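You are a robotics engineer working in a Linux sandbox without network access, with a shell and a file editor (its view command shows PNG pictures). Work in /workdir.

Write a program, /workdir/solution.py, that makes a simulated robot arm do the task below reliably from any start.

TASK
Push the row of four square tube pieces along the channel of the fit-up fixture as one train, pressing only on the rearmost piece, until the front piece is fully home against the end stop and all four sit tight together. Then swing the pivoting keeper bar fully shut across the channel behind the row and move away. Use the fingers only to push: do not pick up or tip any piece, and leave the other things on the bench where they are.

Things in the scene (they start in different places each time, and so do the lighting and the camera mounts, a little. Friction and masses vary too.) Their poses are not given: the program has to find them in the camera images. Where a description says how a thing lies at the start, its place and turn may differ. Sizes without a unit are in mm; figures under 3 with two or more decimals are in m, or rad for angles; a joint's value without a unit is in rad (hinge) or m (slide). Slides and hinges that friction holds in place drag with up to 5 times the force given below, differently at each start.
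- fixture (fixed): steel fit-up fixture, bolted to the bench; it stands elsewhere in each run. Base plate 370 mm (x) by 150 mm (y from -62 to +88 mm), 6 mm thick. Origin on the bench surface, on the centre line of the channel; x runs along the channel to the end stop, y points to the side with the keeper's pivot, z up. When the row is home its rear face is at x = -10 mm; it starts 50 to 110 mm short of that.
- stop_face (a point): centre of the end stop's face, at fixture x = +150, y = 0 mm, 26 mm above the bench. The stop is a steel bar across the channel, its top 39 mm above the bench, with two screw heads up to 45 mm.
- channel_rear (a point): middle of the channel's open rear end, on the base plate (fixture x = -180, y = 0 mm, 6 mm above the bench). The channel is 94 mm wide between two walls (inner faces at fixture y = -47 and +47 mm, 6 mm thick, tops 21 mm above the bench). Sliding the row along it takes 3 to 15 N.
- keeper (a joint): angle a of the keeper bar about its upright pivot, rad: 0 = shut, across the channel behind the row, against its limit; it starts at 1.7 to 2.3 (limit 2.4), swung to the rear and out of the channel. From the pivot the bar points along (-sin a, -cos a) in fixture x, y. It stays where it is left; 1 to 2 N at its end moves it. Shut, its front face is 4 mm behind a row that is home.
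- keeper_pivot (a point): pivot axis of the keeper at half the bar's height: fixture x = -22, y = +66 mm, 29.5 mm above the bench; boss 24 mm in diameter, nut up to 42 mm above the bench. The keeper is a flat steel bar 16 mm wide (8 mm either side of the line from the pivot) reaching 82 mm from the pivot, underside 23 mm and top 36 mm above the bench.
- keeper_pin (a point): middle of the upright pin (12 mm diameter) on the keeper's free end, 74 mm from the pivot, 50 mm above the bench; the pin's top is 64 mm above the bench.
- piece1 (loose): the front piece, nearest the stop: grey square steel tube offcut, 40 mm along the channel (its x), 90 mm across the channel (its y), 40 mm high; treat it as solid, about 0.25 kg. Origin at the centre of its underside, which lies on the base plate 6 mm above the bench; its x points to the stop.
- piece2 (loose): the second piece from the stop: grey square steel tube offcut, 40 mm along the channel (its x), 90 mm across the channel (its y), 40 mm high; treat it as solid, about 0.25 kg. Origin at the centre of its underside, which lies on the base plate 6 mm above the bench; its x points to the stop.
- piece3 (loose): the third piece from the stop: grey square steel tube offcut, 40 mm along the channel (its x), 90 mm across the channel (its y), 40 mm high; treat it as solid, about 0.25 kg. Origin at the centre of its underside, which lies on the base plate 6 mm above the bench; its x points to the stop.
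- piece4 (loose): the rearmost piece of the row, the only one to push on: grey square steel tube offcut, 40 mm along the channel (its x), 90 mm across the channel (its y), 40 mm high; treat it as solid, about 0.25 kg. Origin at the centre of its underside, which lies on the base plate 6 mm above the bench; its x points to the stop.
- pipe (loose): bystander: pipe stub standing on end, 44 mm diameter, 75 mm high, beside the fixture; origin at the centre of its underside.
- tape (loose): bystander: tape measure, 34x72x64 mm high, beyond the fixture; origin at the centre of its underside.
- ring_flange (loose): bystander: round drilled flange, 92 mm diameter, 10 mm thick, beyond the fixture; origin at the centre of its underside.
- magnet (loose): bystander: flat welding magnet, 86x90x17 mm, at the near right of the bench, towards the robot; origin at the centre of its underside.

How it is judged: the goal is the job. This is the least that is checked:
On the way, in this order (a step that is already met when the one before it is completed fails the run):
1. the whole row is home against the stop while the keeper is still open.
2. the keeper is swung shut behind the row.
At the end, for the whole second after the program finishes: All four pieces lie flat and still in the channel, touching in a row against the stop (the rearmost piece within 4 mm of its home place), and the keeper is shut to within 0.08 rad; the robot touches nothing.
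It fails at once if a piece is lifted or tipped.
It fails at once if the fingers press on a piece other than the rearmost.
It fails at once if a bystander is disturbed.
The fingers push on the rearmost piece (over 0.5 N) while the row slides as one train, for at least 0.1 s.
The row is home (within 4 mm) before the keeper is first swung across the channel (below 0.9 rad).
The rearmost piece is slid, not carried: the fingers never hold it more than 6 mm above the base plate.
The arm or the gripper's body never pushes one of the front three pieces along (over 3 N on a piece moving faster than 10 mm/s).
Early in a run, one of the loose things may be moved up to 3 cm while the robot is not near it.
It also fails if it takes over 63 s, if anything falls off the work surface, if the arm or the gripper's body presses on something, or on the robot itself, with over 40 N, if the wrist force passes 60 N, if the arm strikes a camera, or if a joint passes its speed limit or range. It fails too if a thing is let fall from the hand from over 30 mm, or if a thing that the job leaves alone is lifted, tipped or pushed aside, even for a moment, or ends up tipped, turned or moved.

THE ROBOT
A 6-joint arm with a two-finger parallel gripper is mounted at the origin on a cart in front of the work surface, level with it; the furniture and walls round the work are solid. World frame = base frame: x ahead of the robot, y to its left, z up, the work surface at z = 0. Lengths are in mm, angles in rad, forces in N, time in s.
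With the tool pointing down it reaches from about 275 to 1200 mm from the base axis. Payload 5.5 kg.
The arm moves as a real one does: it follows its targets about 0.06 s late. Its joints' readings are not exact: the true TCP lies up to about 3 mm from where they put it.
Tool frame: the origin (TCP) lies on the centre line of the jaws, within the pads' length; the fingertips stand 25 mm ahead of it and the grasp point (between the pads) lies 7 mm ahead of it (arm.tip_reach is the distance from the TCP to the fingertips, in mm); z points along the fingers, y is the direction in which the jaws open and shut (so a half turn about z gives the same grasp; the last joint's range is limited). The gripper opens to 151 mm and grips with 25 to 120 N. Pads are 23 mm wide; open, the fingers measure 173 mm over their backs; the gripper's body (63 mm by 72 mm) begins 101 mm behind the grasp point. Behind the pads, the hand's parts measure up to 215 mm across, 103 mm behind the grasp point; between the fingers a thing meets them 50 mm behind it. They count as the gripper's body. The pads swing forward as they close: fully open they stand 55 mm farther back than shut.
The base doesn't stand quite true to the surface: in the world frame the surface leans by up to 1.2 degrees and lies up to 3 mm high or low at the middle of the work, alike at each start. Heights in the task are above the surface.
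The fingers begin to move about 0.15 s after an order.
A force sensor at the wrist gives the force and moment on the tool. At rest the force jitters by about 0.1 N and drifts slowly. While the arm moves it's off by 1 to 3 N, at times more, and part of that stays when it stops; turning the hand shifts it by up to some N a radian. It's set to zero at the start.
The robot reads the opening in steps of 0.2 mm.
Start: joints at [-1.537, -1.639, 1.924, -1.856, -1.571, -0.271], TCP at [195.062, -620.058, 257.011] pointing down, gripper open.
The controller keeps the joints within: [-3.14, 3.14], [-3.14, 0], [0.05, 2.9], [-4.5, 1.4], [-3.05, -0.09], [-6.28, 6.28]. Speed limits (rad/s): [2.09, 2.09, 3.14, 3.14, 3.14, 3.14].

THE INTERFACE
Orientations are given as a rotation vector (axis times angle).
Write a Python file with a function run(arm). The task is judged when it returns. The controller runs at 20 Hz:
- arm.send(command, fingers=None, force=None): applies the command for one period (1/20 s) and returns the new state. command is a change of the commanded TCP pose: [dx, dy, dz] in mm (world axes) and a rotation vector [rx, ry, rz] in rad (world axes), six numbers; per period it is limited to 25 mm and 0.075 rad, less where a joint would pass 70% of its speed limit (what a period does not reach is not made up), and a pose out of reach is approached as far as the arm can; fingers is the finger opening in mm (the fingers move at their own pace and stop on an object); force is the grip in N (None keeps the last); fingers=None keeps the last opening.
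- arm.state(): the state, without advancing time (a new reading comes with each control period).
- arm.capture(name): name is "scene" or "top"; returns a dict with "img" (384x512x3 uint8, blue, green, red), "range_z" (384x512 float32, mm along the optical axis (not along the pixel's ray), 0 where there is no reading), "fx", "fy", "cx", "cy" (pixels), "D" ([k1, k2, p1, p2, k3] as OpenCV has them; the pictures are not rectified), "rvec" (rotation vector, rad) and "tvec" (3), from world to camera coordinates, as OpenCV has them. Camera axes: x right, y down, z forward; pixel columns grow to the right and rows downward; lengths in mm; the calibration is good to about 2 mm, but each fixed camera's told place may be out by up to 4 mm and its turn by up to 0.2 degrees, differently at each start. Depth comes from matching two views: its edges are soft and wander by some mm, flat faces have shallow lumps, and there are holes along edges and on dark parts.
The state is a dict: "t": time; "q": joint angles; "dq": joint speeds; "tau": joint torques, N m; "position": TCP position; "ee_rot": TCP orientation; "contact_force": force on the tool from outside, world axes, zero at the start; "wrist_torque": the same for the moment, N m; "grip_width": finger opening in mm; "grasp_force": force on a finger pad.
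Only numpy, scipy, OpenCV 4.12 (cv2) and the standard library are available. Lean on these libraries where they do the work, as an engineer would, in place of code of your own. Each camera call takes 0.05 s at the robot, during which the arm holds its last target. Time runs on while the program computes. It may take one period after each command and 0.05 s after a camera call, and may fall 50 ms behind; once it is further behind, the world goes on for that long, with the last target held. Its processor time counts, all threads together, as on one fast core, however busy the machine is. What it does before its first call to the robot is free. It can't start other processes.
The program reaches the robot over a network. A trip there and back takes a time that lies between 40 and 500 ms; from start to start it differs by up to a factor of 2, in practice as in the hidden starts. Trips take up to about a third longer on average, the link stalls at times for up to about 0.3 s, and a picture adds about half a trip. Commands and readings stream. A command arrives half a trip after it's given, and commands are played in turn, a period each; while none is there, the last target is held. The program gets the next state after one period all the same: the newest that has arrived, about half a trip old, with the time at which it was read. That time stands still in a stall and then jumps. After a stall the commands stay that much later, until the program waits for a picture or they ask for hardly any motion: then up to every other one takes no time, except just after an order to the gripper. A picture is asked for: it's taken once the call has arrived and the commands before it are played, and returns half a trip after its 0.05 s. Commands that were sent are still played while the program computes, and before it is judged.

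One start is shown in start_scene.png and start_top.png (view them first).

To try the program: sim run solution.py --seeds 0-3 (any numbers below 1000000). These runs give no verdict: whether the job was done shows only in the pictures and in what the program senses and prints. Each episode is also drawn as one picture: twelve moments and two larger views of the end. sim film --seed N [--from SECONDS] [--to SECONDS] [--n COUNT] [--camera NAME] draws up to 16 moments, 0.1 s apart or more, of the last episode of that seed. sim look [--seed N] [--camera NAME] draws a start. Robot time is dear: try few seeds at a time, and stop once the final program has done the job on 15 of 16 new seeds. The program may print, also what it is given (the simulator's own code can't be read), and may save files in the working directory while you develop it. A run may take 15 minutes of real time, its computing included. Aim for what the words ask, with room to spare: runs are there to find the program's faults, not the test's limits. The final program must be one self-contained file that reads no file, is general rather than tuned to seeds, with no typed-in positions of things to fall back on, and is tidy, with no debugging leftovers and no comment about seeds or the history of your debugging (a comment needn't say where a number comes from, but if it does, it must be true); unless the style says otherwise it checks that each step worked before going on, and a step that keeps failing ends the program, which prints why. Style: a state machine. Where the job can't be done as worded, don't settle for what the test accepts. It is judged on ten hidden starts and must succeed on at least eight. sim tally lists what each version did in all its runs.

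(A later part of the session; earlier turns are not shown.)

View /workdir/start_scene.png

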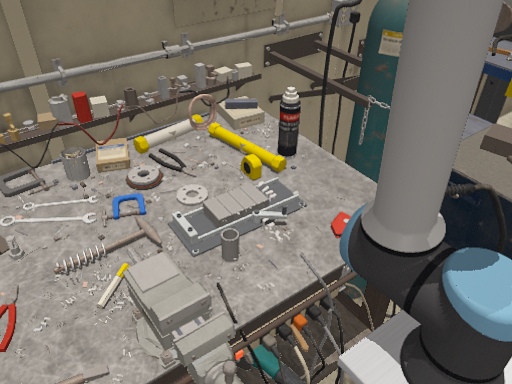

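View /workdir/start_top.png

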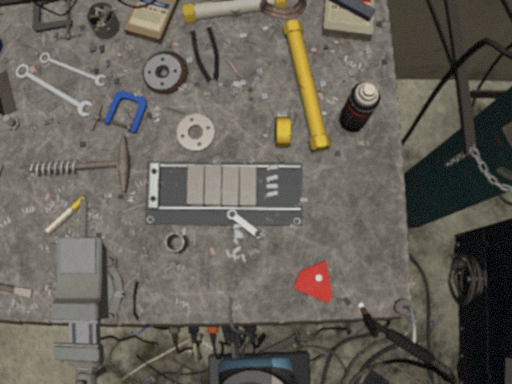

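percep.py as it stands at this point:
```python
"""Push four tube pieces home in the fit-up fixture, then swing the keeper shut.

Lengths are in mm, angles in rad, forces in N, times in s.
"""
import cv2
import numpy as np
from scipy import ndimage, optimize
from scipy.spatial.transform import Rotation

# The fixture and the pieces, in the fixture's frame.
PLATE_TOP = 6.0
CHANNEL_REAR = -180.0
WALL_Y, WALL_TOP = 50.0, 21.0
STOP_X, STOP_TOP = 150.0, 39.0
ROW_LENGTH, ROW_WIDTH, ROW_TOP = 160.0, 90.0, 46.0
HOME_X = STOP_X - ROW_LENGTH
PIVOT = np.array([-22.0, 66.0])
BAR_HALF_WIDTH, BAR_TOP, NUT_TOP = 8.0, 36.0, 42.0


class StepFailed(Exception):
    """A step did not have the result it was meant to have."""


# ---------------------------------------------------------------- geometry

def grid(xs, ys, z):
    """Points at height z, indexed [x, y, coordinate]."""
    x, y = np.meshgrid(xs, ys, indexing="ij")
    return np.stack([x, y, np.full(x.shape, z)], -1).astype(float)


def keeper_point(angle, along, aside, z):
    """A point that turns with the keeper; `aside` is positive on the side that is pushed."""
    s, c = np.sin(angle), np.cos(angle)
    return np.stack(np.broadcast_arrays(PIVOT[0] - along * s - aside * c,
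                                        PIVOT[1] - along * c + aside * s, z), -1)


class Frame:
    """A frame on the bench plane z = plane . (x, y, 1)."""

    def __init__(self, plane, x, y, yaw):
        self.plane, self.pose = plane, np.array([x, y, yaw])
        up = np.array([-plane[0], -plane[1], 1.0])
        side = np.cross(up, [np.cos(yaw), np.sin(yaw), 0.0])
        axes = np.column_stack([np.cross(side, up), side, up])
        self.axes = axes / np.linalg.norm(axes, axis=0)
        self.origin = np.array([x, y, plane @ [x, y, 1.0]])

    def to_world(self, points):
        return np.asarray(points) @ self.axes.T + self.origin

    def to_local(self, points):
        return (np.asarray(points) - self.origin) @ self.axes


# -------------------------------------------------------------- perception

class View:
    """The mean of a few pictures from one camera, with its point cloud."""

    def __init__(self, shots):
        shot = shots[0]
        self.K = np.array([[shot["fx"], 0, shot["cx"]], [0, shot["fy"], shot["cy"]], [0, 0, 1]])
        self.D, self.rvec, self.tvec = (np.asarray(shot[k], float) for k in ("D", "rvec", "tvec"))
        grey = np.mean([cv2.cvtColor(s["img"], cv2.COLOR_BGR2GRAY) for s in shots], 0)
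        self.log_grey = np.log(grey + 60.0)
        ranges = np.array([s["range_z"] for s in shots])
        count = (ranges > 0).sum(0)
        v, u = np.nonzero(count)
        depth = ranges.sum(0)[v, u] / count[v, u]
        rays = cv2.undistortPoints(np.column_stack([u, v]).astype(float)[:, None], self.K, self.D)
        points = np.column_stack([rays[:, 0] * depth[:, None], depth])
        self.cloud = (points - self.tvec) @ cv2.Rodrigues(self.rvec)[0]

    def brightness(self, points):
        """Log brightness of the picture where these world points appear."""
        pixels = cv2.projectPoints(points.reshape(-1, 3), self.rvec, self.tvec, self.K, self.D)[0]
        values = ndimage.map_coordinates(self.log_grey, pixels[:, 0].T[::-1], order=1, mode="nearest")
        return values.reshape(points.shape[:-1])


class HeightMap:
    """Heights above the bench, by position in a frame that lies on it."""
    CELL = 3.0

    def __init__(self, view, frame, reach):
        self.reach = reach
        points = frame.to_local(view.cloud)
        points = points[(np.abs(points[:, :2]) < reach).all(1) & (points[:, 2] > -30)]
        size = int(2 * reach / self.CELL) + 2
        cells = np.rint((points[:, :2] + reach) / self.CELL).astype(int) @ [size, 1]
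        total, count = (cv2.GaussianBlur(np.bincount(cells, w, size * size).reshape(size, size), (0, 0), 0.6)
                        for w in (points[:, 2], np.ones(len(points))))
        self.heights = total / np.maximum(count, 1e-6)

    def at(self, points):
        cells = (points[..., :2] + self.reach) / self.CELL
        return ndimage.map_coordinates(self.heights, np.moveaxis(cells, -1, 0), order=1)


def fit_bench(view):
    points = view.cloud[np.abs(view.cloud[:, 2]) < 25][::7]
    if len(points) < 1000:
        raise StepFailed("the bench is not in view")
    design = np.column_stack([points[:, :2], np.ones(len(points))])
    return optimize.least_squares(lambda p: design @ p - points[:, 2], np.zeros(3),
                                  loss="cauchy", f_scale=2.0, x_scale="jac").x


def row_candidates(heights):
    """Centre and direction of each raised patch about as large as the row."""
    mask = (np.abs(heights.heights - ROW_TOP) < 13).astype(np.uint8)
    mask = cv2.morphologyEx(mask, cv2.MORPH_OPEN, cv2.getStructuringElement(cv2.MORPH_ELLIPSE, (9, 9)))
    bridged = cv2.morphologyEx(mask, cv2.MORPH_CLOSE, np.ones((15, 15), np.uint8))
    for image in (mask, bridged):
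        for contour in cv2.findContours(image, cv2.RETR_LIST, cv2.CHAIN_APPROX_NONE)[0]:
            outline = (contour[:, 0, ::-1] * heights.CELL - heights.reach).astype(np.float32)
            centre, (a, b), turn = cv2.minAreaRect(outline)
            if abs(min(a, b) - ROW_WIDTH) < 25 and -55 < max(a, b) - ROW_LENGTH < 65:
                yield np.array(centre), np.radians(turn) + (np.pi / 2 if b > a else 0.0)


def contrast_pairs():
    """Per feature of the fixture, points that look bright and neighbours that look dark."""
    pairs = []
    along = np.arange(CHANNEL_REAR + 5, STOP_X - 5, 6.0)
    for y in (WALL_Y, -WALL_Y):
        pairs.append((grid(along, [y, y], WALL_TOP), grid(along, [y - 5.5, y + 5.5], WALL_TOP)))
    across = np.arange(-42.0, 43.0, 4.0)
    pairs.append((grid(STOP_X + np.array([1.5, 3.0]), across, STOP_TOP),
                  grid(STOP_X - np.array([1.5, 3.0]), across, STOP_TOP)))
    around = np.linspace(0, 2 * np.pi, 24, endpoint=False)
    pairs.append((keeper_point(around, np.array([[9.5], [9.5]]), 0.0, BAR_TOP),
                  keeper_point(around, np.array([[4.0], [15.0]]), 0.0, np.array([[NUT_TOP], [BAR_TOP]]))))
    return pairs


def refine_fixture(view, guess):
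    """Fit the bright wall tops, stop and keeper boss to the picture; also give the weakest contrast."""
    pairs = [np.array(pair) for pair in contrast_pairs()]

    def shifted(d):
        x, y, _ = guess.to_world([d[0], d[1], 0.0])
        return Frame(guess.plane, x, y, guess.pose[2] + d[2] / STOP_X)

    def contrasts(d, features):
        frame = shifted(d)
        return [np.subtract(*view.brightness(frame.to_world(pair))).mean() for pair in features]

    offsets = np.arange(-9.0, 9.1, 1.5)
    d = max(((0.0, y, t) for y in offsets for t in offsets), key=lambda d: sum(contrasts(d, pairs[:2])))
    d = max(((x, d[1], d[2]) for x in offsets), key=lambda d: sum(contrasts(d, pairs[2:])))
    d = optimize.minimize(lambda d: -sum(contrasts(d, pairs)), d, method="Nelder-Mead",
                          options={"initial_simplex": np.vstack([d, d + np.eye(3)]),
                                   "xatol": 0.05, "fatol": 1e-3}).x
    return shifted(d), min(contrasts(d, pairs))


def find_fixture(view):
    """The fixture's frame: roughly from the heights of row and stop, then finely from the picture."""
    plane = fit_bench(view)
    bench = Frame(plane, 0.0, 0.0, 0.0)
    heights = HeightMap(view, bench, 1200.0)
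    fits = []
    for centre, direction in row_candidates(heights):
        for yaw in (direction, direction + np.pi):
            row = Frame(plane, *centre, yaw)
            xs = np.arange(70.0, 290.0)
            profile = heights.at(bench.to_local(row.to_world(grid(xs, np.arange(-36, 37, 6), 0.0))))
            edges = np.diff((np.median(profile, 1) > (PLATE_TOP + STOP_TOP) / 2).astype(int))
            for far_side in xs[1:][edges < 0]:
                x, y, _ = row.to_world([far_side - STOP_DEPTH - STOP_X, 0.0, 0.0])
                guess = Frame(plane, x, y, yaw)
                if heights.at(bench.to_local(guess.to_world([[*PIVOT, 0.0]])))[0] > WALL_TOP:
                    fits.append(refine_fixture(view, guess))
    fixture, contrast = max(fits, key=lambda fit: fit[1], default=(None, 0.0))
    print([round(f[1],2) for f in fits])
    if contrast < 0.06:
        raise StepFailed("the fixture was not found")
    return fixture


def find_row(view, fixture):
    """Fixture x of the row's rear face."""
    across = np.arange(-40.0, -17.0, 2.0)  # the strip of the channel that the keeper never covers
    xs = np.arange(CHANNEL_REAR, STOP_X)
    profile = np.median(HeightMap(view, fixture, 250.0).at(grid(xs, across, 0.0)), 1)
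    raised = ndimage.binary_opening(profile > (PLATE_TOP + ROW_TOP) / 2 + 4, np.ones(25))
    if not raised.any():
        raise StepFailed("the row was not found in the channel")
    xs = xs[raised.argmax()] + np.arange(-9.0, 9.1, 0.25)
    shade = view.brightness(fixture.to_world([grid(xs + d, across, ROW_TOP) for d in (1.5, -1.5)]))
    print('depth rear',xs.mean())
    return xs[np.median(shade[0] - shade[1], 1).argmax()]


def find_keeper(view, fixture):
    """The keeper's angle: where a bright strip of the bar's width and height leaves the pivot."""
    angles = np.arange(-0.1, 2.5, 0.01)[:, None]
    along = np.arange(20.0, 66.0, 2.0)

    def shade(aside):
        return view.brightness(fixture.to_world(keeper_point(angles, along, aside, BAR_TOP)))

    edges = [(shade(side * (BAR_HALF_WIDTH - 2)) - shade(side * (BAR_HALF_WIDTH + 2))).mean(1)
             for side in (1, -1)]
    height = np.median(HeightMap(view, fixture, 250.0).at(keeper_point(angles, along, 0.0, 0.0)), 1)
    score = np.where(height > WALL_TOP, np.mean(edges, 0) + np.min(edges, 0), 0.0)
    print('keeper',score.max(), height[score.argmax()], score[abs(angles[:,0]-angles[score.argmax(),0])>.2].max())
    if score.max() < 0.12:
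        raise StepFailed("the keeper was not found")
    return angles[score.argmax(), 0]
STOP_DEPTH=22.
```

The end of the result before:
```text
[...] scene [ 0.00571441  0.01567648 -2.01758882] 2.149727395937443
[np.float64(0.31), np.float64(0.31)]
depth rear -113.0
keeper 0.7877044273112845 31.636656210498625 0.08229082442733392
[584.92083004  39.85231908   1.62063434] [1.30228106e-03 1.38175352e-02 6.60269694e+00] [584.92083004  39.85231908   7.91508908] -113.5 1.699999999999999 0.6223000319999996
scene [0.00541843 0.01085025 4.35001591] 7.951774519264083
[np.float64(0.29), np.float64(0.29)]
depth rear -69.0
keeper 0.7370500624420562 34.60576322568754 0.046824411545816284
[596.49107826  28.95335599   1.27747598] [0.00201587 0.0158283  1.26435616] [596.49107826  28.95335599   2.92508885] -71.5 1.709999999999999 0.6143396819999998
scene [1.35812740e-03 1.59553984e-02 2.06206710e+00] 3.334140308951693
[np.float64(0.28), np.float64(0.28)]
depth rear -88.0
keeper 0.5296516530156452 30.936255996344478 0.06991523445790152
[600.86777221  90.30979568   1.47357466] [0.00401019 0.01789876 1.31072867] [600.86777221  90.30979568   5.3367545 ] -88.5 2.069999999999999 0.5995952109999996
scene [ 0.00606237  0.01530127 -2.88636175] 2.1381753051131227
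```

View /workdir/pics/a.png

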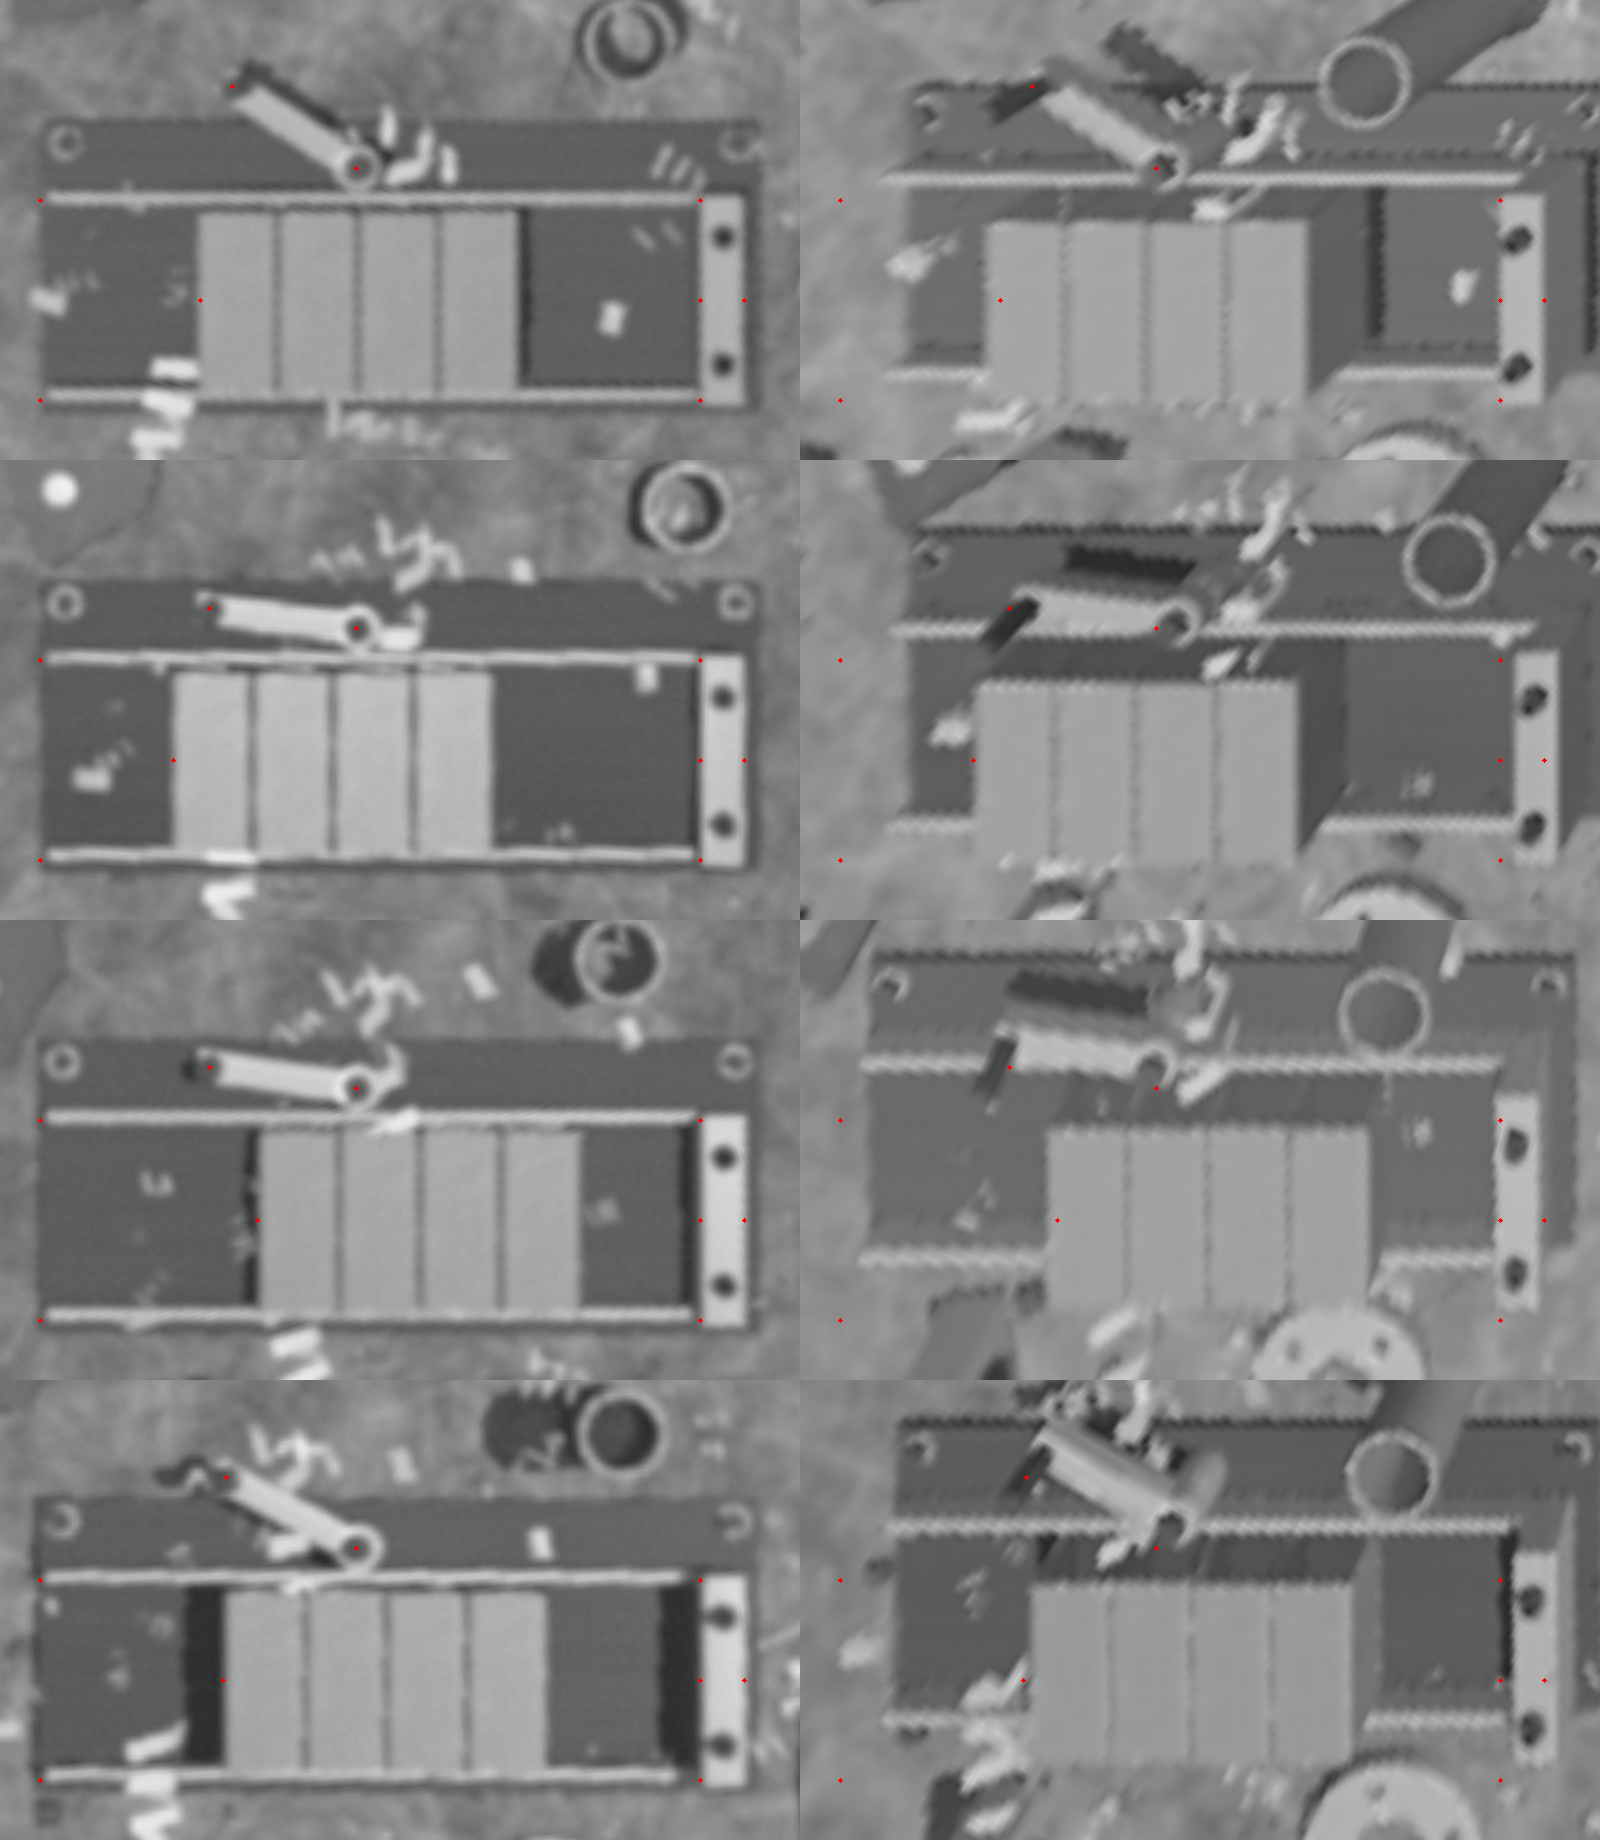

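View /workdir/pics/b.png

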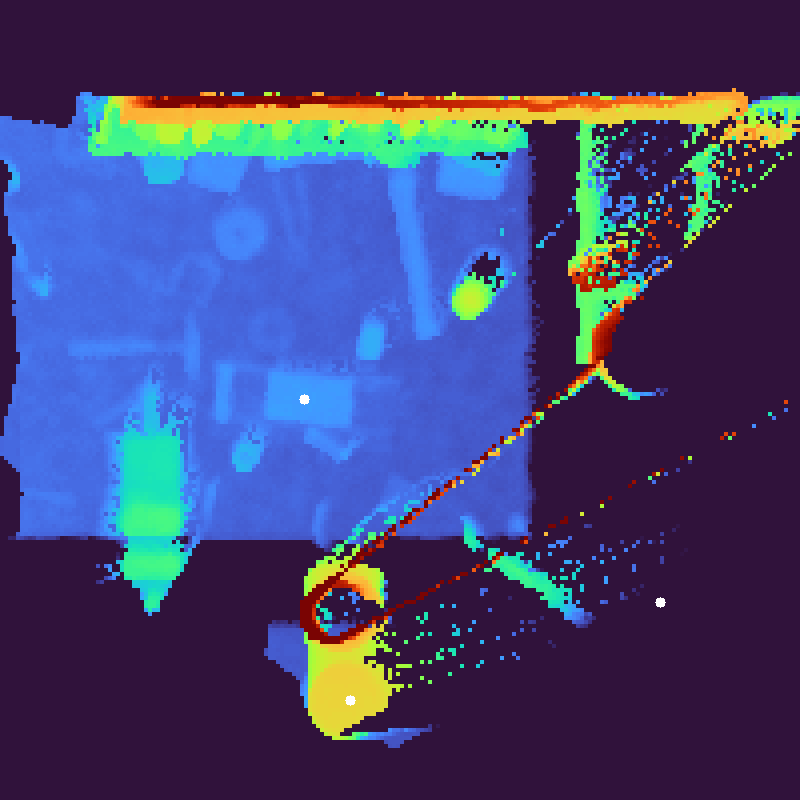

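```bash
cd /workdir; python3 - <<'E'
s=open('percep.py').read()
s=''.join(l for l in s.splitlines(True) if not l.strip().startswith('print(') and not l.startswith('STOP_DEPTH='))
s=s.replace("STOP_X, STOP_TOP = 150.0, 39.0","STOP_X, STOP_DEPTH, STOP_TOP = 150.0, 22.0, 39.0")
s=s.replace('''
Lengths are in''','''
A state machine: SURVEY -> PUSH_ROW -> CHECK_ROW -> SHUT_KEEPER -> CHECK_JOB.
The top camera finds the parts and checks each result. The shut fingers do the
pushing, and find the base plate, the stop and the keeper's limit by force.

Lengths are in''')
s=s.replace('import cv2','from collections import Counter\nfrom enum import Enum, auto\n\nimport cv2')
s=s.replace('''8.0, 36.0, 42.0
''','''8.0, 36.0, 42.0

# How the fingers are placed.
FINGER_HALF_WIDTH = 11.5
PUSH_LEAN = 0.12         # the hand leans back, so the tips meet the piece low down
PUSH_HEIGHT = 15.0
SWEEP_HEIGHT = 27.0      # over the walls, below the bar's top
SWEEP_RADIUS = 64.0
CLEAR_HEIGHT = 105.0     # over the pin and the bystanders
LOOK_DISTANCE = 430.0    # from the fixture to where the hand waits during a look
POSE_ERROR = 14.0        # allowance for camera and arm errors together
ENTRY_GAP = 20.0         # between the fingers and a part as they come down beside it

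# Speeds and forces.
PERIOD = 0.05
TRAVEL_SPEED, TURN_SPEED = 260.0, 0.85
LOWER_SPEED, PUSH_SPEED, CREEP_SPEED = 60.0, 35.0, 5.0
TOUCH_FORCE, SEAT_FORCE, JAM_FORCE = 6.0, 9.0, 28.0

# What counts as done, and when to give up.
HOME_TOLERANCE, SHUT_TOLERANCE, KEEPER_OPEN = 2.5, 0.05, 1.5
MAX_TRIES = 3
TIME_LIMIT = 63.0
''')
s+='''

def keeper_entry_is_clear(view, fixture, angle):
    """Whether nothing tall stands where the fingers come down behind the keeper."""
    zone = keeper_point(angle, SWEEP_RADIUS + np.arange(-30.0, 31.0, 3.0)[:, None],
                        BAR_HALF_WIDTH + ENTRY_GAP + np.arange(0.0, 43.0, 3.0), 0.0)
    return (HeightMap(view, fixture, 250.0).at(zone) > ROW_TOP).sum() < 5


# ------------------------------------------------------------------ motion

class Hand:
    """Moves the fingertips. A pose is (x, y, z, yaw, lean) in the hand's current frame."""
    POINT_DOWN = Rotation.from_rotvec([np.pi, 0.0, 0.0])

    def __init__(self, arm):
        self.arm = arm
        self.state = arm.state()
        self.position, self.rotation = self.measured()
        self.force_zero = np.zeros(3)
        self.fresh = True
        self.frame = self.upright = None

    def measured(self):
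        return np.array(self.state["position"]), Rotation.from_rotvec(self.state["ee_rot"])

    def work_in(self, frame):
        """Use this frame, pushing with the side of the fingers that takes the least turning."""
        self.frame = frame
        flipped = self.rotation.apply([1.0, 0.0, 0.0]) @ frame.axes[:, 0] < 0
        self.upright = Rotation.from_rotvec([0.0, 0.0, np.pi * flipped]) * self.POINT_DOWN

    def pose(self):
        """The commanded pose."""
        tip = self.position + self.rotation.apply([0.0, 0.0, self.arm.tip_reach])
        turn = Rotation.from_matrix(self.frame.axes).inv() * self.rotation * self.upright.inv()
        yaw, pitch, _ = turn.as_euler("ZYX")
        return np.array([*self.frame.to_local(tip), yaw, -pitch])

    def force(self):
        return (self.state["contact_force"] - self.force_zero) @ self.frame.axes

    def send(self, command, fingers=None):
        before = self.state["t"]
        self.state = self.arm.send(command, fingers=fingers)
        self.fresh = self.state["t"] > before

    def hold(self, fingers=None):
        self.send(np.zeros(6), fingers)

    def step_to(self, pose):
        rotation = (Rotation.from_matrix(self.frame.axes)
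                    * Rotation.from_euler("ZY", [pose[3], -pose[4]]) * self.upright)
        position = self.frame.to_world(pose[:3]) - rotation.apply([0.0, 0.0, self.arm.tip_reach])
        self.send(np.concatenate([position - self.position, (rotation * self.rotation.inv()).as_rotvec()]))
        self.position, self.rotation = position, rotation

    def move(self, goal, speed=TRAVEL_SPEED):
        """A smooth straight move through free space, at this mean speed."""
        start = self.pose()
        change = np.asarray(goal) - start
        length = np.linalg.norm(change[:3])
        duration = max(length / speed, np.linalg.norm(change[3:]) / TURN_SPEED, np.sqrt(length) / 16, PERIOD)
        for phase in np.linspace(0, np.pi, int(np.ceil(duration / PERIOD)) + 1)[1:]:
            self.step_to(start + change * (1 - np.cos(phase)) / 2)

    def settle(self):
        """Come to rest, touching nothing; take over the measured pose and zero the force."""
        forces = []
        for _ in range(60):
            self.hold()
            if np.abs(self.state["dq"]).max() > 0.01:
                forces = []
            elif self.fresh:
                forces.append(self.state["contact_force"])
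            if len(forces) == 3:
                self.position, self.rotation = self.measured()
                self.force_zero = np.mean(forces, 0)
                return
        raise StepFailed("the arm did not come to rest")

    def arrive(self, goal):
        self.move(goal)
        self.settle()
        if np.linalg.norm((self.pose() - goal)[:3]) > 3.0:
            raise StepFailed("the arm did not reach its target")

    def feel_along(self, path, length, speed, limit):
        """Follow path(0..1) until the force against the motion passes the limit.

        Gives whether it did, the share of the path covered, and the latest steady drag.
        While readings are stalled the hand waits.
        """
        share, drags = 0.0, [0.0]
        while share < 1.0:
            if not self.fresh:
                self.hold()
                continue
            heading = (path(share + 0.01) - path(share))[:3]
            drags.append(-self.force() @ heading / np.linalg.norm(heading))
            if drags[-1] > limit or np.linalg.norm(self.force()) > JAM_FORCE + TOUCH_FORCE:
                break
            share = min(1.0, share + speed * PERIOD / length)
            self.step_to(path(share))
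        return share < 1.0, share, np.median(drags[-8:])

    def feel_to(self, goal, speed, limit):
        start = self.pose()
        change = np.asarray(goal) - start
        return self.feel_along(lambda share: start + share * change, np.linalg.norm(change[:3]), speed, limit)

    def lift_clear(self):
        """Back away from what was being pushed and rise over everything near the fixture."""
        x, y, z, yaw, lean = self.pose()
        if z < CLEAR_HEIGHT - 5:
            x, y = x - 8 * np.cos(yaw), y - 8 * np.sin(yaw)
            self.move([x, y, z + 1, yaw, lean], PUSH_SPEED)
            self.move([x, y, CLEAR_HEIGHT, yaw, lean])


# ----------------------------------------------------------- state machine

class State(Enum):
    SURVEY = auto()
    PUSH_ROW = auto()
    CHECK_ROW = auto()
    SHUT_KEEPER = auto()
    CHECK_JOB = auto()
    DONE = auto()


class Job:
    """One method per state; each returns the next state or raises StepFailed."""

    def __init__(self, arm):
        self.arm = arm
        self.hand = Hand(arm)
        self.fixture = self.look_point = None
        self.view = self.row_x = self.keeper_angle = None
        self.offset = np.zeros(3)  # the fixture as felt, less the fixture as seen

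    def take_view(self):
        return View([self.arm.capture("top") for _ in range(3)])

    def look(self):
        """Take the hand out of the camera's way and measure the row and the keeper."""
        self.hand.arrive([*self.look_point, np.clip(self.hand.pose()[3], -1.0, 1.0), 0.0])
        self.view = self.take_view()
        self.row_x = find_row(self.view, self.fixture)
        self.keeper_angle = find_keeper(self.view, self.fixture)
        print(f"{self.hand.state['t']:.1f} s: row {HOME_X - self.row_x:.1f} mm from home, "
              f"keeper at {self.keeper_angle:.2f} rad")

    def row_is_home(self):
        return abs(self.row_x - HOME_X) <= HOME_TOLERANCE

    def need_time(self, seconds):
        if self.hand.state["t"] + seconds > TIME_LIMIT:
            raise StepFailed("too little time is left")

    def survey(self):
        if self.fixture is None:
            self.hand.hold(fingers=0.0)
            self.fixture = find_fixture(self.take_view())
            self.hand.work_in(self.fixture)
            start = self.hand.pose()
            self.look_point = [*(start[:2] * LOOK_DISTANCE / np.linalg.norm(start[:2])), start[2]]
        self.look()
        if self.hand.state["grip_width"] > 3.0:
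            raise StepFailed("the fingers are not shut")
        return State.SHUT_KEEPER if self.row_is_home() else State.PUSH_ROW

    def push_row(self):
        hand = self.hand
        self.need_time(18.0)
        if self.keeper_angle < KEEPER_OPEN:
            raise StepFailed("the keeper is in the row's way")

        def pose(face_x, z):
            return np.array([face_x - FINGER_HALF_WIDTH, 0.0, z, 0.0, PUSH_LEAN])

        # Come down well behind the row, but still over the base plate.
        entry = np.clip(CHANNEL_REAR + 2 * POSE_ERROR, self.row_x - 2 * ENTRY_GAP, self.row_x - ENTRY_GAP)
        hand.arrive(pose(entry, CLEAR_HEIGHT))
        blocked, _, _ = hand.feel_to(pose(entry, PLATE_TOP + POSE_ERROR), LOWER_SPEED, SEAT_FORCE)
        if blocked:
            raise StepFailed("the way down into the channel is blocked")
        touched, _, _ = hand.feel_to(pose(entry, PLATE_TOP - POSE_ERROR), CREEP_SPEED, TOUCH_FORCE)
        if not touched:
            raise StepFailed("the base plate was not felt")
        self.offset[2] = hand.pose()[2] - FINGER_HALF_WIDTH * np.sin(PUSH_LEAN) - PLATE_TOP
        z = PUSH_HEIGHT + self.offset[2]
        hand.arrive(pose(entry, z))

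        drag = 0.0
        if entry < HOME_X - POSE_ERROR:
            jammed, _, drag = hand.feel_to(pose(HOME_X - POSE_ERROR, z), PUSH_SPEED, JAM_FORCE)
            if jammed:
                raise StepFailed("the row jammed short of the stop")
        seated, _, _ = hand.feel_to(pose(HOME_X + POSE_ERROR, z), CREEP_SPEED, drag + SEAT_FORCE)
        if not seated:
            raise StepFailed("the stop was not felt")
        self.offset[0] = hand.pose()[0] + FINGER_HALF_WIDTH - HOME_X
        hand.lift_clear()
        return State.CHECK_ROW

    def check_row(self):
        self.look()
        if not self.row_is_home():
            raise StepFailed("the row is not home")
        return State.SHUT_KEEPER

    def shut_keeper(self):
        hand = self.hand
        self.need_time(14.0)
        if not keeper_entry_is_clear(self.view, self.fixture, self.keeper_angle):
            raise StepFailed("something stands behind the keeper")

        def pose(angle, z=SWEEP_HEIGHT):
            point = keeper_point(angle, SWEEP_RADIUS, BAR_HALF_WIDTH + FINGER_HALF_WIDTH, z)
            return np.array([*(point + self.offset), -angle, 0.0])

        def sweep(start, end, speed, limit):
            return hand.feel_along(lambda share: pose(start + share * (end - start)),
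                                   (start - end) * SWEEP_RADIUS, speed, limit)

        entry = self.keeper_angle + ENTRY_GAP / (SWEEP_RADIUS - FINGER_HALF_WIDTH)
        nearly_shut = 0.1
        hand.arrive(pose(entry, CLEAR_HEIGHT))
        blocked, _, _ = hand.feel_to(pose(entry), LOWER_SPEED, SEAT_FORCE)
        if blocked:
            raise StepFailed("the way down behind the keeper is blocked")
        jammed, _, drag = sweep(entry, nearly_shut, PUSH_SPEED, JAM_FORCE)
        if jammed:
            raise StepFailed("the keeper jammed")
        seated, _, _ = sweep(nearly_shut, -POSE_ERROR / SWEEP_RADIUS, CREEP_SPEED, drag + SEAT_FORCE)
        if not seated:
            raise StepFailed("the keeper's limit was not felt")
        hand.lift_clear()
        return State.CHECK_JOB

    def check_job(self):
        self.look()
        if not self.row_is_home():
            raise StepFailed("the row is no longer home")
        if self.keeper_angle > SHUT_TOLERANCE:
            raise StepFailed("the keeper is not shut")
        return State.DONE


def run(arm):
    job = Job(arm)
    steps = {State.SURVEY: job.survey, State.PUSH_ROW: job.push_row, State.CHECK_ROW: job.check_row,
             State.SHUT_KEEPER: job.shut_keeper, State.CHECK_JOB: job.check_job}
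    state, failures = State.SURVEY, Counter()
    while state is not State.DONE:
        try:
            state = steps[state]()
        except StepFailed as reason:
            failures[state] += 1
            print(f"{state.name} failed: {reason}")
            if job.fixture is not None:
                job.hand.lift_clear()
            if failures[state] == MAX_TRIES:
                print(f"Giving up: {state.name} failed {MAX_TRIES} times.")
                return
            state = State.SURVEY
    print("Done: the row is home and the keeper is shut.")
'''
open('solution.py','w').write(s)
E
cat > dbg_tail.py <<'E'

_run=run
def run(arm):
    import pickle
    log=[]; shots=[]; jobs=[]
    send=Hand.send
    def s2(self,c,fingers=None):
        send(self,c,fingers)
        if self.frame is not None:
            p,r=self.measured()
            log.append([self.state['t'],*self.pose(),*self.frame.to_local(p+r.apply([0,0,arm.tip_reach])),*self.force(),self.state['grip_width'],*self.state['q']])
    Hand.send=s2
    def tv(self):
        jobs.append(self); s=[arm.capture('top') for _ in range(3)]; shots.append(s); return View(s)
    Job.take_view=tv
    try: _run(arm)
    finally:
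        tag='%08.3f'%abs(shots[0][0]['tvec'][0]); print(tag,'offset',jobs[0].offset,arm.tip_reach)
        pickle.dump((np.array(log),shots),open('data/run_%s.pkl'%tag,'wb'))
E
cat solution.py dbg_tail.py > dbg.py; sim run dbg.py --seeds 0
```

```text
seed 0: ran (32.6 s, 0.26 s of it while the program computed)
  peaks (forces smoothed over 0.04 s; joint_speed as a share of its limit): {'wrist_N': 18.87, 'joint_speed': 0.56}
  printed:
    2.4 s: row 61.5 mm from home, keeper at 1.71 rad
    17.9 s: row 0.0 mm from home, keeper at 1.71 rad
    30.8 s: row 0.2 mm from home, keeper at -0.01 rad
    Done: the row is home and the keeper is shut.
    0022.891 offset [ 3.          0.         -0.87669038] 25.0
seed 0 drawn, picture: /workdir/pics/film_5_0.png
1 run
```

View /workdir/pics/film_5_0.png

```bash
cd /workdir; python3 -c "
import pickle,numpy as np
np.set_printoptions(precision=2,suppress=True,linewidth=200,threshold=99999)
L,_=pickle.load(open('data/run_0022.891.pkl','rb'))
print((np.diff(L[:,0])==0).mean(), L[:,13:].min(0),L[:,13:].max(0))
M=L[L[:,3]<100]
k=(np.arange(len(M))%4==0)|(np.linalg.norm(M[:,9:12],axis=1)>7.5)
print(M[k][:,:13])"
```

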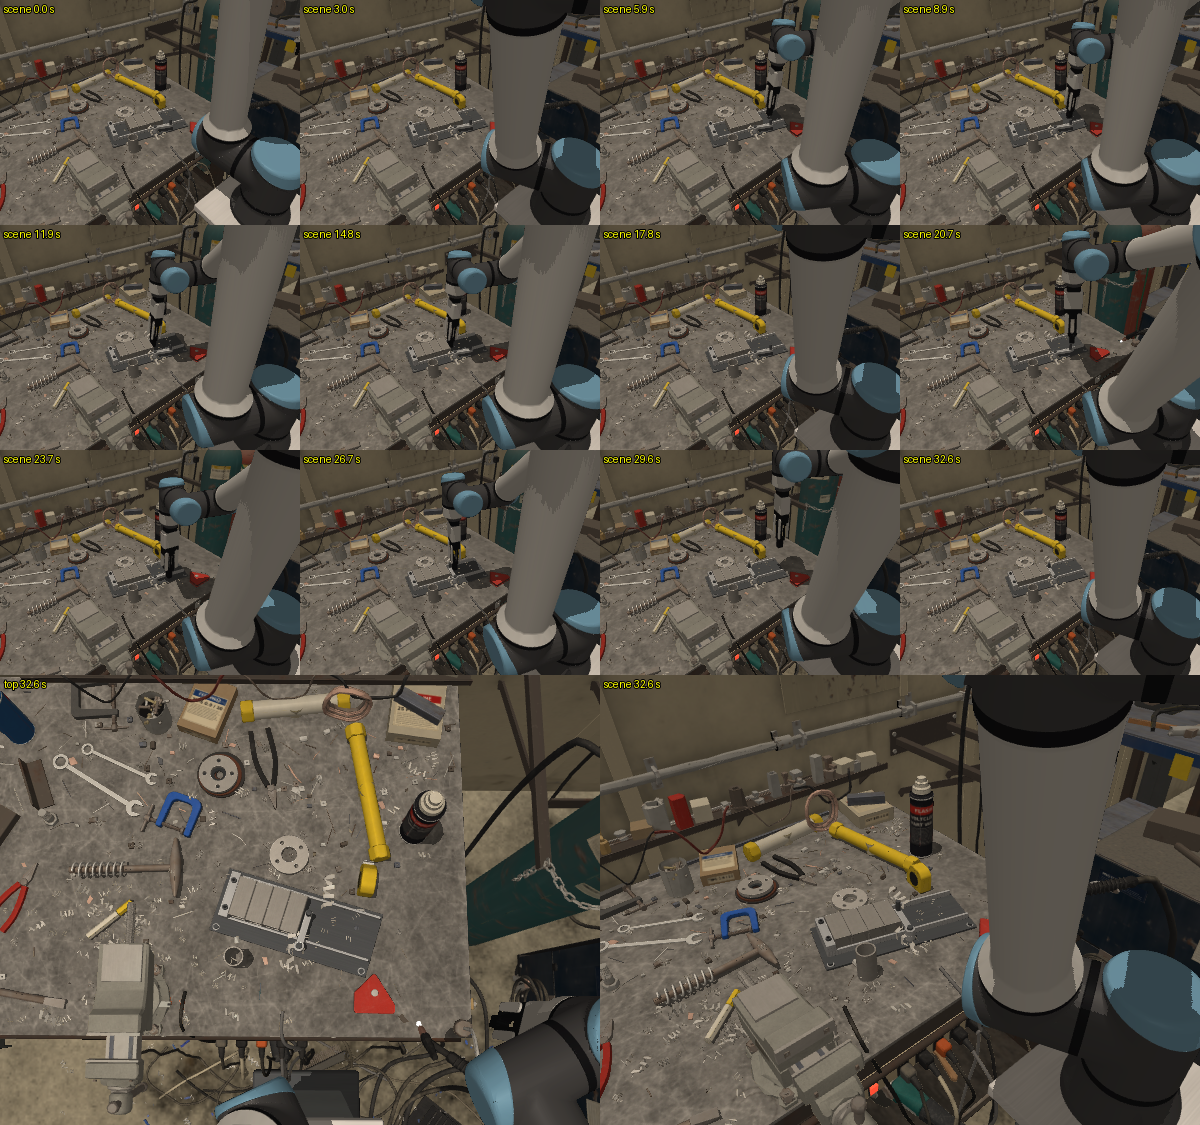

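```text
0.03103448275862069 [-1.54 -1.98  1.92 -2.28 -1.57 -0.27] [-0.33 -1.56  2.46 -1.77 -1.44  3.56]
[[   4.61 -123.01    0.03   98.95   -0.      0.12 -123.1    -0.24  104.04    0.15   -0.33    1.79    0.  ]
 [   4.82 -123.01    0.03   86.95   -0.      0.12 -123.07   -0.01   91.77   -0.09   -0.28    0.18   -0.  ]
 [   5.02 -123.01    0.02   74.95   -0.      0.12 -123.05   -0.     79.74   -0.29   -0.66    0.24    0.  ]
 [   5.22 -123.      0.02   62.95   -0.      0.12 -123.06   -0.     67.74   -0.45   -0.97    0.73    0.  ]
 [   5.42 -123.      0.01   50.95   -0.      0.12 -123.06   -0.01   55.74    0.35    0.26   -0.2    -0.  ]
 [   5.62 -123.      0.01   38.95   -0.      0.12 -123.06   -0.01   43.74    0.34    0.37    0.67    0.  ]
 [   5.82 -123.      0.     26.95   -0.      0.12 -123.05   -0.02   31.74   -0.28   -0.29    0.73   -0.  ]
 [   6.02 -123.      0.     19.75    0.      0.12 -123.01    0.19   20.65    0.4     0.02   -0.37    0.  ]
 [   6.22 -123.      0.     18.75    0.      0.12 -123.05    0.01   19.15   -0.13   -0.25    0.48    0.  ]
 [   6.42 -123.     -0.     17.75    0.      0.12 -123.05   -0.02   18.18    0.2     0.02    0.27    0.  ]
 [   6.62 -123.      0.     16.75    0.      0.12 -123.05   -0.02   17.18    0.28   -0.06    0.56    0.  ]
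 [   6.81 -123.      0.     15.75    0.      0.12 -123.05   -0.01   16.23    0.01   -0.14    0.39    0.  ]
 [   7.02 -123.     -0.     14.75    0.      0.12 -123.05   -0.01   15.18    0.12    0.07    0.49    0.  ]
 [   7.22 -123.      0.     13.75    0.      0.12 -123.05   -0.01   14.18    0.38    0.1     0.42    0.  ]
 [   7.42 -123.     -0.     12.75    0.      0.12 -123.05   -0.01   13.19    0.07    0.01    0.42    0.  ]
 [   7.62 -123.     -0.     11.75    0.      0.12 -123.05   -0.01   12.18    0.24   -0.33    0.36    0.  ]
 [   7.82 -123.      0.     10.75    0.      0.12 -123.05   -0.01   11.18    0.51   -0.38    0.32    0.  ]
 [   8.02 -123.     -0.      9.75    0.      0.12 -123.05   -0.02   10.19   -0.     -0.31    0.5     0.  ]
 [   8.22 -123.      0.      8.75    0.      0.12 -123.05   -0.02    9.19    0.2    -0.11    0.65    0.  ]
 [   8.42 -123.      0.      7.75    0.      0.12 -123.05   -0.02    8.19    0.01   -0.04    0.77   -0.  ]
 [   8.62 -123.     -0.      6.75    0.      0.12 -123.06   -0.11    7.27    0.09    1.82    6.76    0.  ]
 [   8.67 -123.      0.      6.5     0.      0.12 -123.07   -0.2     7.16    0.47    4.65   12.8     0.  ]
 [   8.72 -123.     -0.      7.62    0.      0.12 -123.07   -0.28    7.1     0.91    7.49   18.88    0.  ]
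 [   8.82 -123.      0.     13.01    0.      0.12 -123.03    0.16    8.87    0.32    0.09   -1.08    0.  ]
 [   9.02 -123.     -0.     14.12    0.      0.12 -123.1    -0.22   14.33   -0.21   -0.09    0.59    0.  ]
 [   9.22 -121.3    -0.03   14.2    -0.      0.12 -122.94   -0.01   14.17   -0.89    0.07   -0.09   -0.  ]
 [   9.42 -114.3    -0.03   14.19   -0.      0.12 -117.1    -0.02   14.16    0.07   -0.18    0.32   -0.  ]
 [   9.62 -109.05   -0.02   14.19   -0.      0.12 -110.63    0.     14.15   -0.07   -0.75    0.28    0.  ]
 [   9.82 -102.05   -0.02   14.18   -0.      0.12 -105.72   -0.02   14.15    0.22   -0.46   -0.17    0.  ]
 [  10.02  -95.05   -0.02   14.18   -0.      0.12  -98.69   -0.01   14.14    0.52    0.37   -0.7     0.  ]
 [  10.22  -88.05   -0.02   14.17   -0.      0.12  -91.69   -0.     14.14    0.26    0.42   -0.07   -0.  ]
 [  10.42  -81.05   -0.02   14.16   -0.      0.12  -84.69    0.     14.13    0.51   -0.03    0.36    0.  ]
 [  10.62  -74.05   -0.01   14.16   -0.      0.12  -77.87   -0.03   14.14   -2.15   -0.62    0.01    0.  ]
 [  10.82  -67.05   -0.01   14.15   -0.      0.12  -70.87   -0.03   14.13   -2.52   -0.11    0.15    0.  ]
 [  11.02  -60.05   -0.01   14.14   -0.      0.12  -63.87   -0.04   14.13   -1.95   -0.53    0.18    0.  ]
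 [  11.22  -53.05   -0.01   14.14   -0.      0.12  -56.88   -0.04   14.13   -1.57    0.55   -0.71    0.  ]
 [  11.42  -46.05   -0.     14.13   -0.      0.12  -49.87   -0.04   14.12   -2.47   -0.32   -0.59    0.  ]
 [  11.62  -39.05   -0.     14.13   -0.      0.12  -42.87   -0.04   14.11   -2.2     0.1     0.5     0.  ]
 [  11.81  -35.25   -0.     14.12    0.      0.12  -36.34   -0.04   14.12   -0.1    -0.12    0.34    0.  ]
 [  12.02  -34.25   -0.     14.12    0.      0.12  -34.93   -0.04   14.12   -1.94   -0.42    0.      0.  ]
 [  12.22  -33.25   -0.     14.12    0.      0.12  -33.95   -0.05   14.12   -1.81   -0.26    0.32    0.  ]
 [  12.42  -32.25   -0.     14.12    0.      0.12  -32.95   -0.04   14.12   -1.54    0.29    0.28    0.  ]
 [  12.62  -31.25    0.     14.12    0.      0.12  -31.95   -0.05   14.11   -1.56   -0.16    0.56    0.  ]
 [  12.82  -30.25    0.     14.12    0.      0.12  -30.95   -0.05   14.12   -1.66   -0.23    0.2     0.  ]
 [  13.01  -29.25    0.     14.12    0.      0.12  -29.99   -0.04   14.11   -1.98   -0.53    0.51    0.  ]
 [  13.22  -28.25    0.     14.12    0.      0.12  -28.95   -0.05   14.12   -1.86   -0.25    0.58    0.  ]
 [  13.42  -27.25   -0.     14.12    0.      0.12  -27.95   -0.04   14.11   -1.7    -0.02    0.5     0.  ]
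 [  13.62  -26.25   -0.     14.12    0.      0.12  -26.94   -0.04   14.11   -1.76    0.07    0.2     0.  ]
 [  13.82  -25.25   -0.     14.12    0.      0.12  -25.94   -0.04   14.12   -2.02   -0.21    0.31    0.  ]
 [  14.02  -24.25   -0.     14.12    0.      0.12  -24.94   -0.04   14.11   -1.76    0.12    0.61    0.  ]
 [  14.22  -23.25   -0.     14.12    0.      0.12  -23.95   -0.05   14.11   -1.77   -0.13    0.44    0.  ]
 [  14.42  -22.25    0.     14.12    0.      0.12  -22.95   -0.05   14.12   -1.76   -0.2     0.52    0.  ]
 [  14.61  -21.25    0.     14.12    0.      0.12  -21.99   -0.04   14.11   -2.07   -0.19    0.46    0.  ]
 [  14.82  -20.25    0.     14.12    0.      0.12  -20.94   -0.05   14.12   -1.79   -0.05    0.44    0.  ]
 [  15.02  -19.25    0.     14.12    0.      0.12  -20.29   -0.05   14.1    -7.71    1.02    1.69    0.  ]
 [  15.06  -19.      0.     14.12    0.      0.12  -20.22   -0.06   14.1    -9.11    1.35    2.31    0.  ]
 [  15.12  -18.75   -0.     14.12    0.      0.12  -20.13   -0.07   14.11  -11.58    1.77    2.89    0.  ]
 [  15.17  -18.5    -0.     14.12    0.      0.12  -20.05   -0.09   14.11  -13.7     2.43    3.48    0.  ]
 [  15.22  -19.26   -0.     14.22    0.      0.12  -19.98   -0.09   14.11  -15.85    2.59    4.02    0.  ]
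 [  15.27  -21.26   -0.     14.47    0.      0.12  -20.1    -0.11   14.12  -14.34    2.34    3.23    0.  ]
 [  15.42  -26.5    -0.     15.12    0.      0.12  -23.47    0.04   14.69   -0.07   -0.07    0.67    0.  ]
 [  15.62  -26.5    -0.     37.59    0.      0.12  -26.55    0.55   20.83    0.64   -1.66   -1.64    0.  ]
 [  15.82  -26.5    -0.     82.53    0.      0.12  -26.5     0.22   58.73    0.62   -0.73   -0.1     0.  ]
 [  21.42  -64.77  114.73   95.1    -2.09   -0.    -64.8   114.45  100.08    0.75    0.09    0.72    0.  ]
 [  21.62  -64.78  114.73   83.1    -2.09   -0.    -64.79  114.71   87.86    0.41    0.21   -0.17    0.  ]
 [  21.82  -64.8   114.73   71.1    -2.09   -0.    -64.81  114.71   75.86    0.69   -0.68    0.03    0.  ]
 [  22.02  -64.81  114.73   59.1    -2.09   -0.    -64.82  114.71   63.85    0.44    0.11   -0.18    0.  ]
 [  22.22  -64.82  114.73   47.1    -2.09   -0.    -64.83  114.71   51.85   -0.01    0.02   -0.08    0.  ]
 [  22.42  -64.83  114.73   35.1    -2.09   -0.    -64.85  114.72   39.85    0.13    0.51   -0.29    0.  ]
 [  22.62  -66.16  113.46   26.12   -2.06   -0.    -64.92  114.68   27.93    0.08    1.21   -0.41    0.  ]
 [  22.82  -71.06  108.03   26.12   -1.95   -0.    -69.18  110.29   26.08    1.17   -0.43   -0.31    0.  ]
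 [  23.02  -75.33  102.09   26.12   -1.84   -0.    -73.73  104.48   26.13    1.09    0.76   -0.08    0.  ]
 [  23.22  -78.94   95.73   26.12   -1.74   -0.    -77.6    98.27   26.14    1.     -0.58    0.22    0.  ]
 [  23.42  -81.82   89.01   26.12   -1.63   -0.    -80.7    91.87   26.06    2.64    1.16    2.01    0.  ]
 [  23.62  -83.96   82.01   26.12   -1.52   -0.    -83.1    85.     26.04    3.04    0.52    1.33    0.  ]
 [  23.82  -85.32   74.83   26.12   -1.41   -0.    -84.75   77.94   26.      3.63   -0.46    1.      0.  ]
 [  24.02  -85.89   67.53   26.12   -1.3    -0.    -85.6    70.77   25.94    4.23    1.26    0.03    0.  ]
 [  24.06  -85.79   62.05   26.12   -1.22   -0.    -85.7    69.25   25.94    4.11    1.36   -0.57    0.  ]
 [  24.42  -85.66   60.22   26.12   -1.19   -0.    -85.74   63.38   25.9     3.43    0.43    1.15    0.  ]
 [  24.62  -84.63   52.98   26.12   -1.08   -0.    -85.48   59.86   25.93    4.51    0.43    0.79    0.  ]
 [  24.82  -82.81   45.9    26.12   -0.97   -0.    -84.39   52.65   25.9     3.99    1.42   -0.63    0.  ]
 [  25.02  -80.24   39.05   26.12   -0.86   -0.    -82.51   45.61   25.88    3.53    1.06   -0.32    0.  ]
 [  25.22  -76.93   32.53   26.12   -0.75   -0.    -79.89   38.8    25.87    4.      0.3     0.69    0.  ]
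 [  25.42  -72.93   26.4    26.12   -0.64   -0.    -76.54   32.31   25.87    5.49    1.68   -0.42    0.  ]
 [  25.62  -68.29   20.75   26.12   -0.53   -0.    -72.5    26.23   25.87    4.47    0.93   -0.31    0.  ]
 [  25.82  -63.05   15.64   26.12   -0.42   -0.    -67.81   20.61   25.88    4.33    1.66   -0.38    0.  ]
 [  26.02  -57.29   11.14   26.12   -0.31   -0.    -62.55   15.55   25.89    4.53    1.87    0.14    0.  ]
 [  26.21  -51.07    7.29   26.12   -0.2    -0.    -57.02   11.26   25.9     4.56    1.81   -1.04    0.  ]
 [  26.42  -44.79    4.27   26.12   -0.1    -0.    -50.53    7.28   25.92    4.66    1.13   -0.11    0.  ]
 [  26.62  -43.82    3.87   26.12   -0.08   -0.    -44.93    4.56   25.95    5.78    2.27   -0.31    0.  ]
 [  26.82  -42.85    3.49   26.12   -0.07   -0.    -43.86    4.14   25.94    5.11    2.31   -0.37    0.  ]
 [  26.92  -41.87    3.13   26.12   -0.05   -0.    -43.38    3.95   25.94    5.55    2.11   -0.54    0.  ]
 [  27.22  -41.87    3.13   26.12   -0.05   -0.    -42.22    3.51   25.94    5.44    2.04   -0.42    0.  ]
 [  27.42  -40.89    2.78   26.12   -0.04   -0.    -41.79    3.33   25.95    5.55    1.97   -0.3     0.  ]
 [  27.62  -39.9     2.44   26.12   -0.02   -0.    -41.04    3.03   25.94    1.81    3.09    0.68    0.  ]
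 [  27.81  -38.9     2.12   26.12   -0.01   -0.    -40.64    2.78   25.92   -4.87    4.74    2.26    0.  ]
 [  27.87  -38.65    2.05   26.12   -0.     -0.    -40.52    2.71   25.91   -7.25    5.43    2.64    0.  ]
 [  27.92  -39.41    2.05   26.22   -0.     -0.    -40.42    2.64   25.9    -8.95    5.53    2.88    0.  ]
 [  27.97  -41.41    2.05   26.47   -0.     -0.    -40.33    2.58   25.91  -10.96    6.25    3.27    0.  ]
 [  28.02  -43.89    2.06   26.78   -0.     -0.    -40.45    2.52   25.92   -8.97    6.12    3.02    0.  ]
 [  28.12  -46.65    2.06   27.12   -0.     -0.    -41.72    2.39   26.24    8.27    0.55   -0.      0.  ]
 [  28.17  -46.65    2.06   28.45   -0.     -0.    -43.66    2.12   26.69    8.19   -0.07   -0.28    0.  ]
 [  28.22  -46.65    2.06   32.34   -0.     -0.    -45.49    2.05   26.97    7.11    0.87   -0.19    0.  ]
 [  28.32  -46.65    2.06   46.59   -0.     -0.    -46.71    2.3    28.65    7.55    0.85   -1.79    0.  ]
 [  28.37  -46.65    2.06   55.98   -0.     -0.    -46.73    2.51   32.11    7.84    0.95   -1.66    0.  ]
 [  28.42  -46.65    2.06   66.06   -0.     -0.    -46.71    2.59   37.89    6.66    1.6    -0.89    0.  ]
 [  28.42  -46.65    2.06   99.78   -0.     -0.    -46.71    2.59   37.89    6.66    1.6    -0.89    0.  ]]
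```

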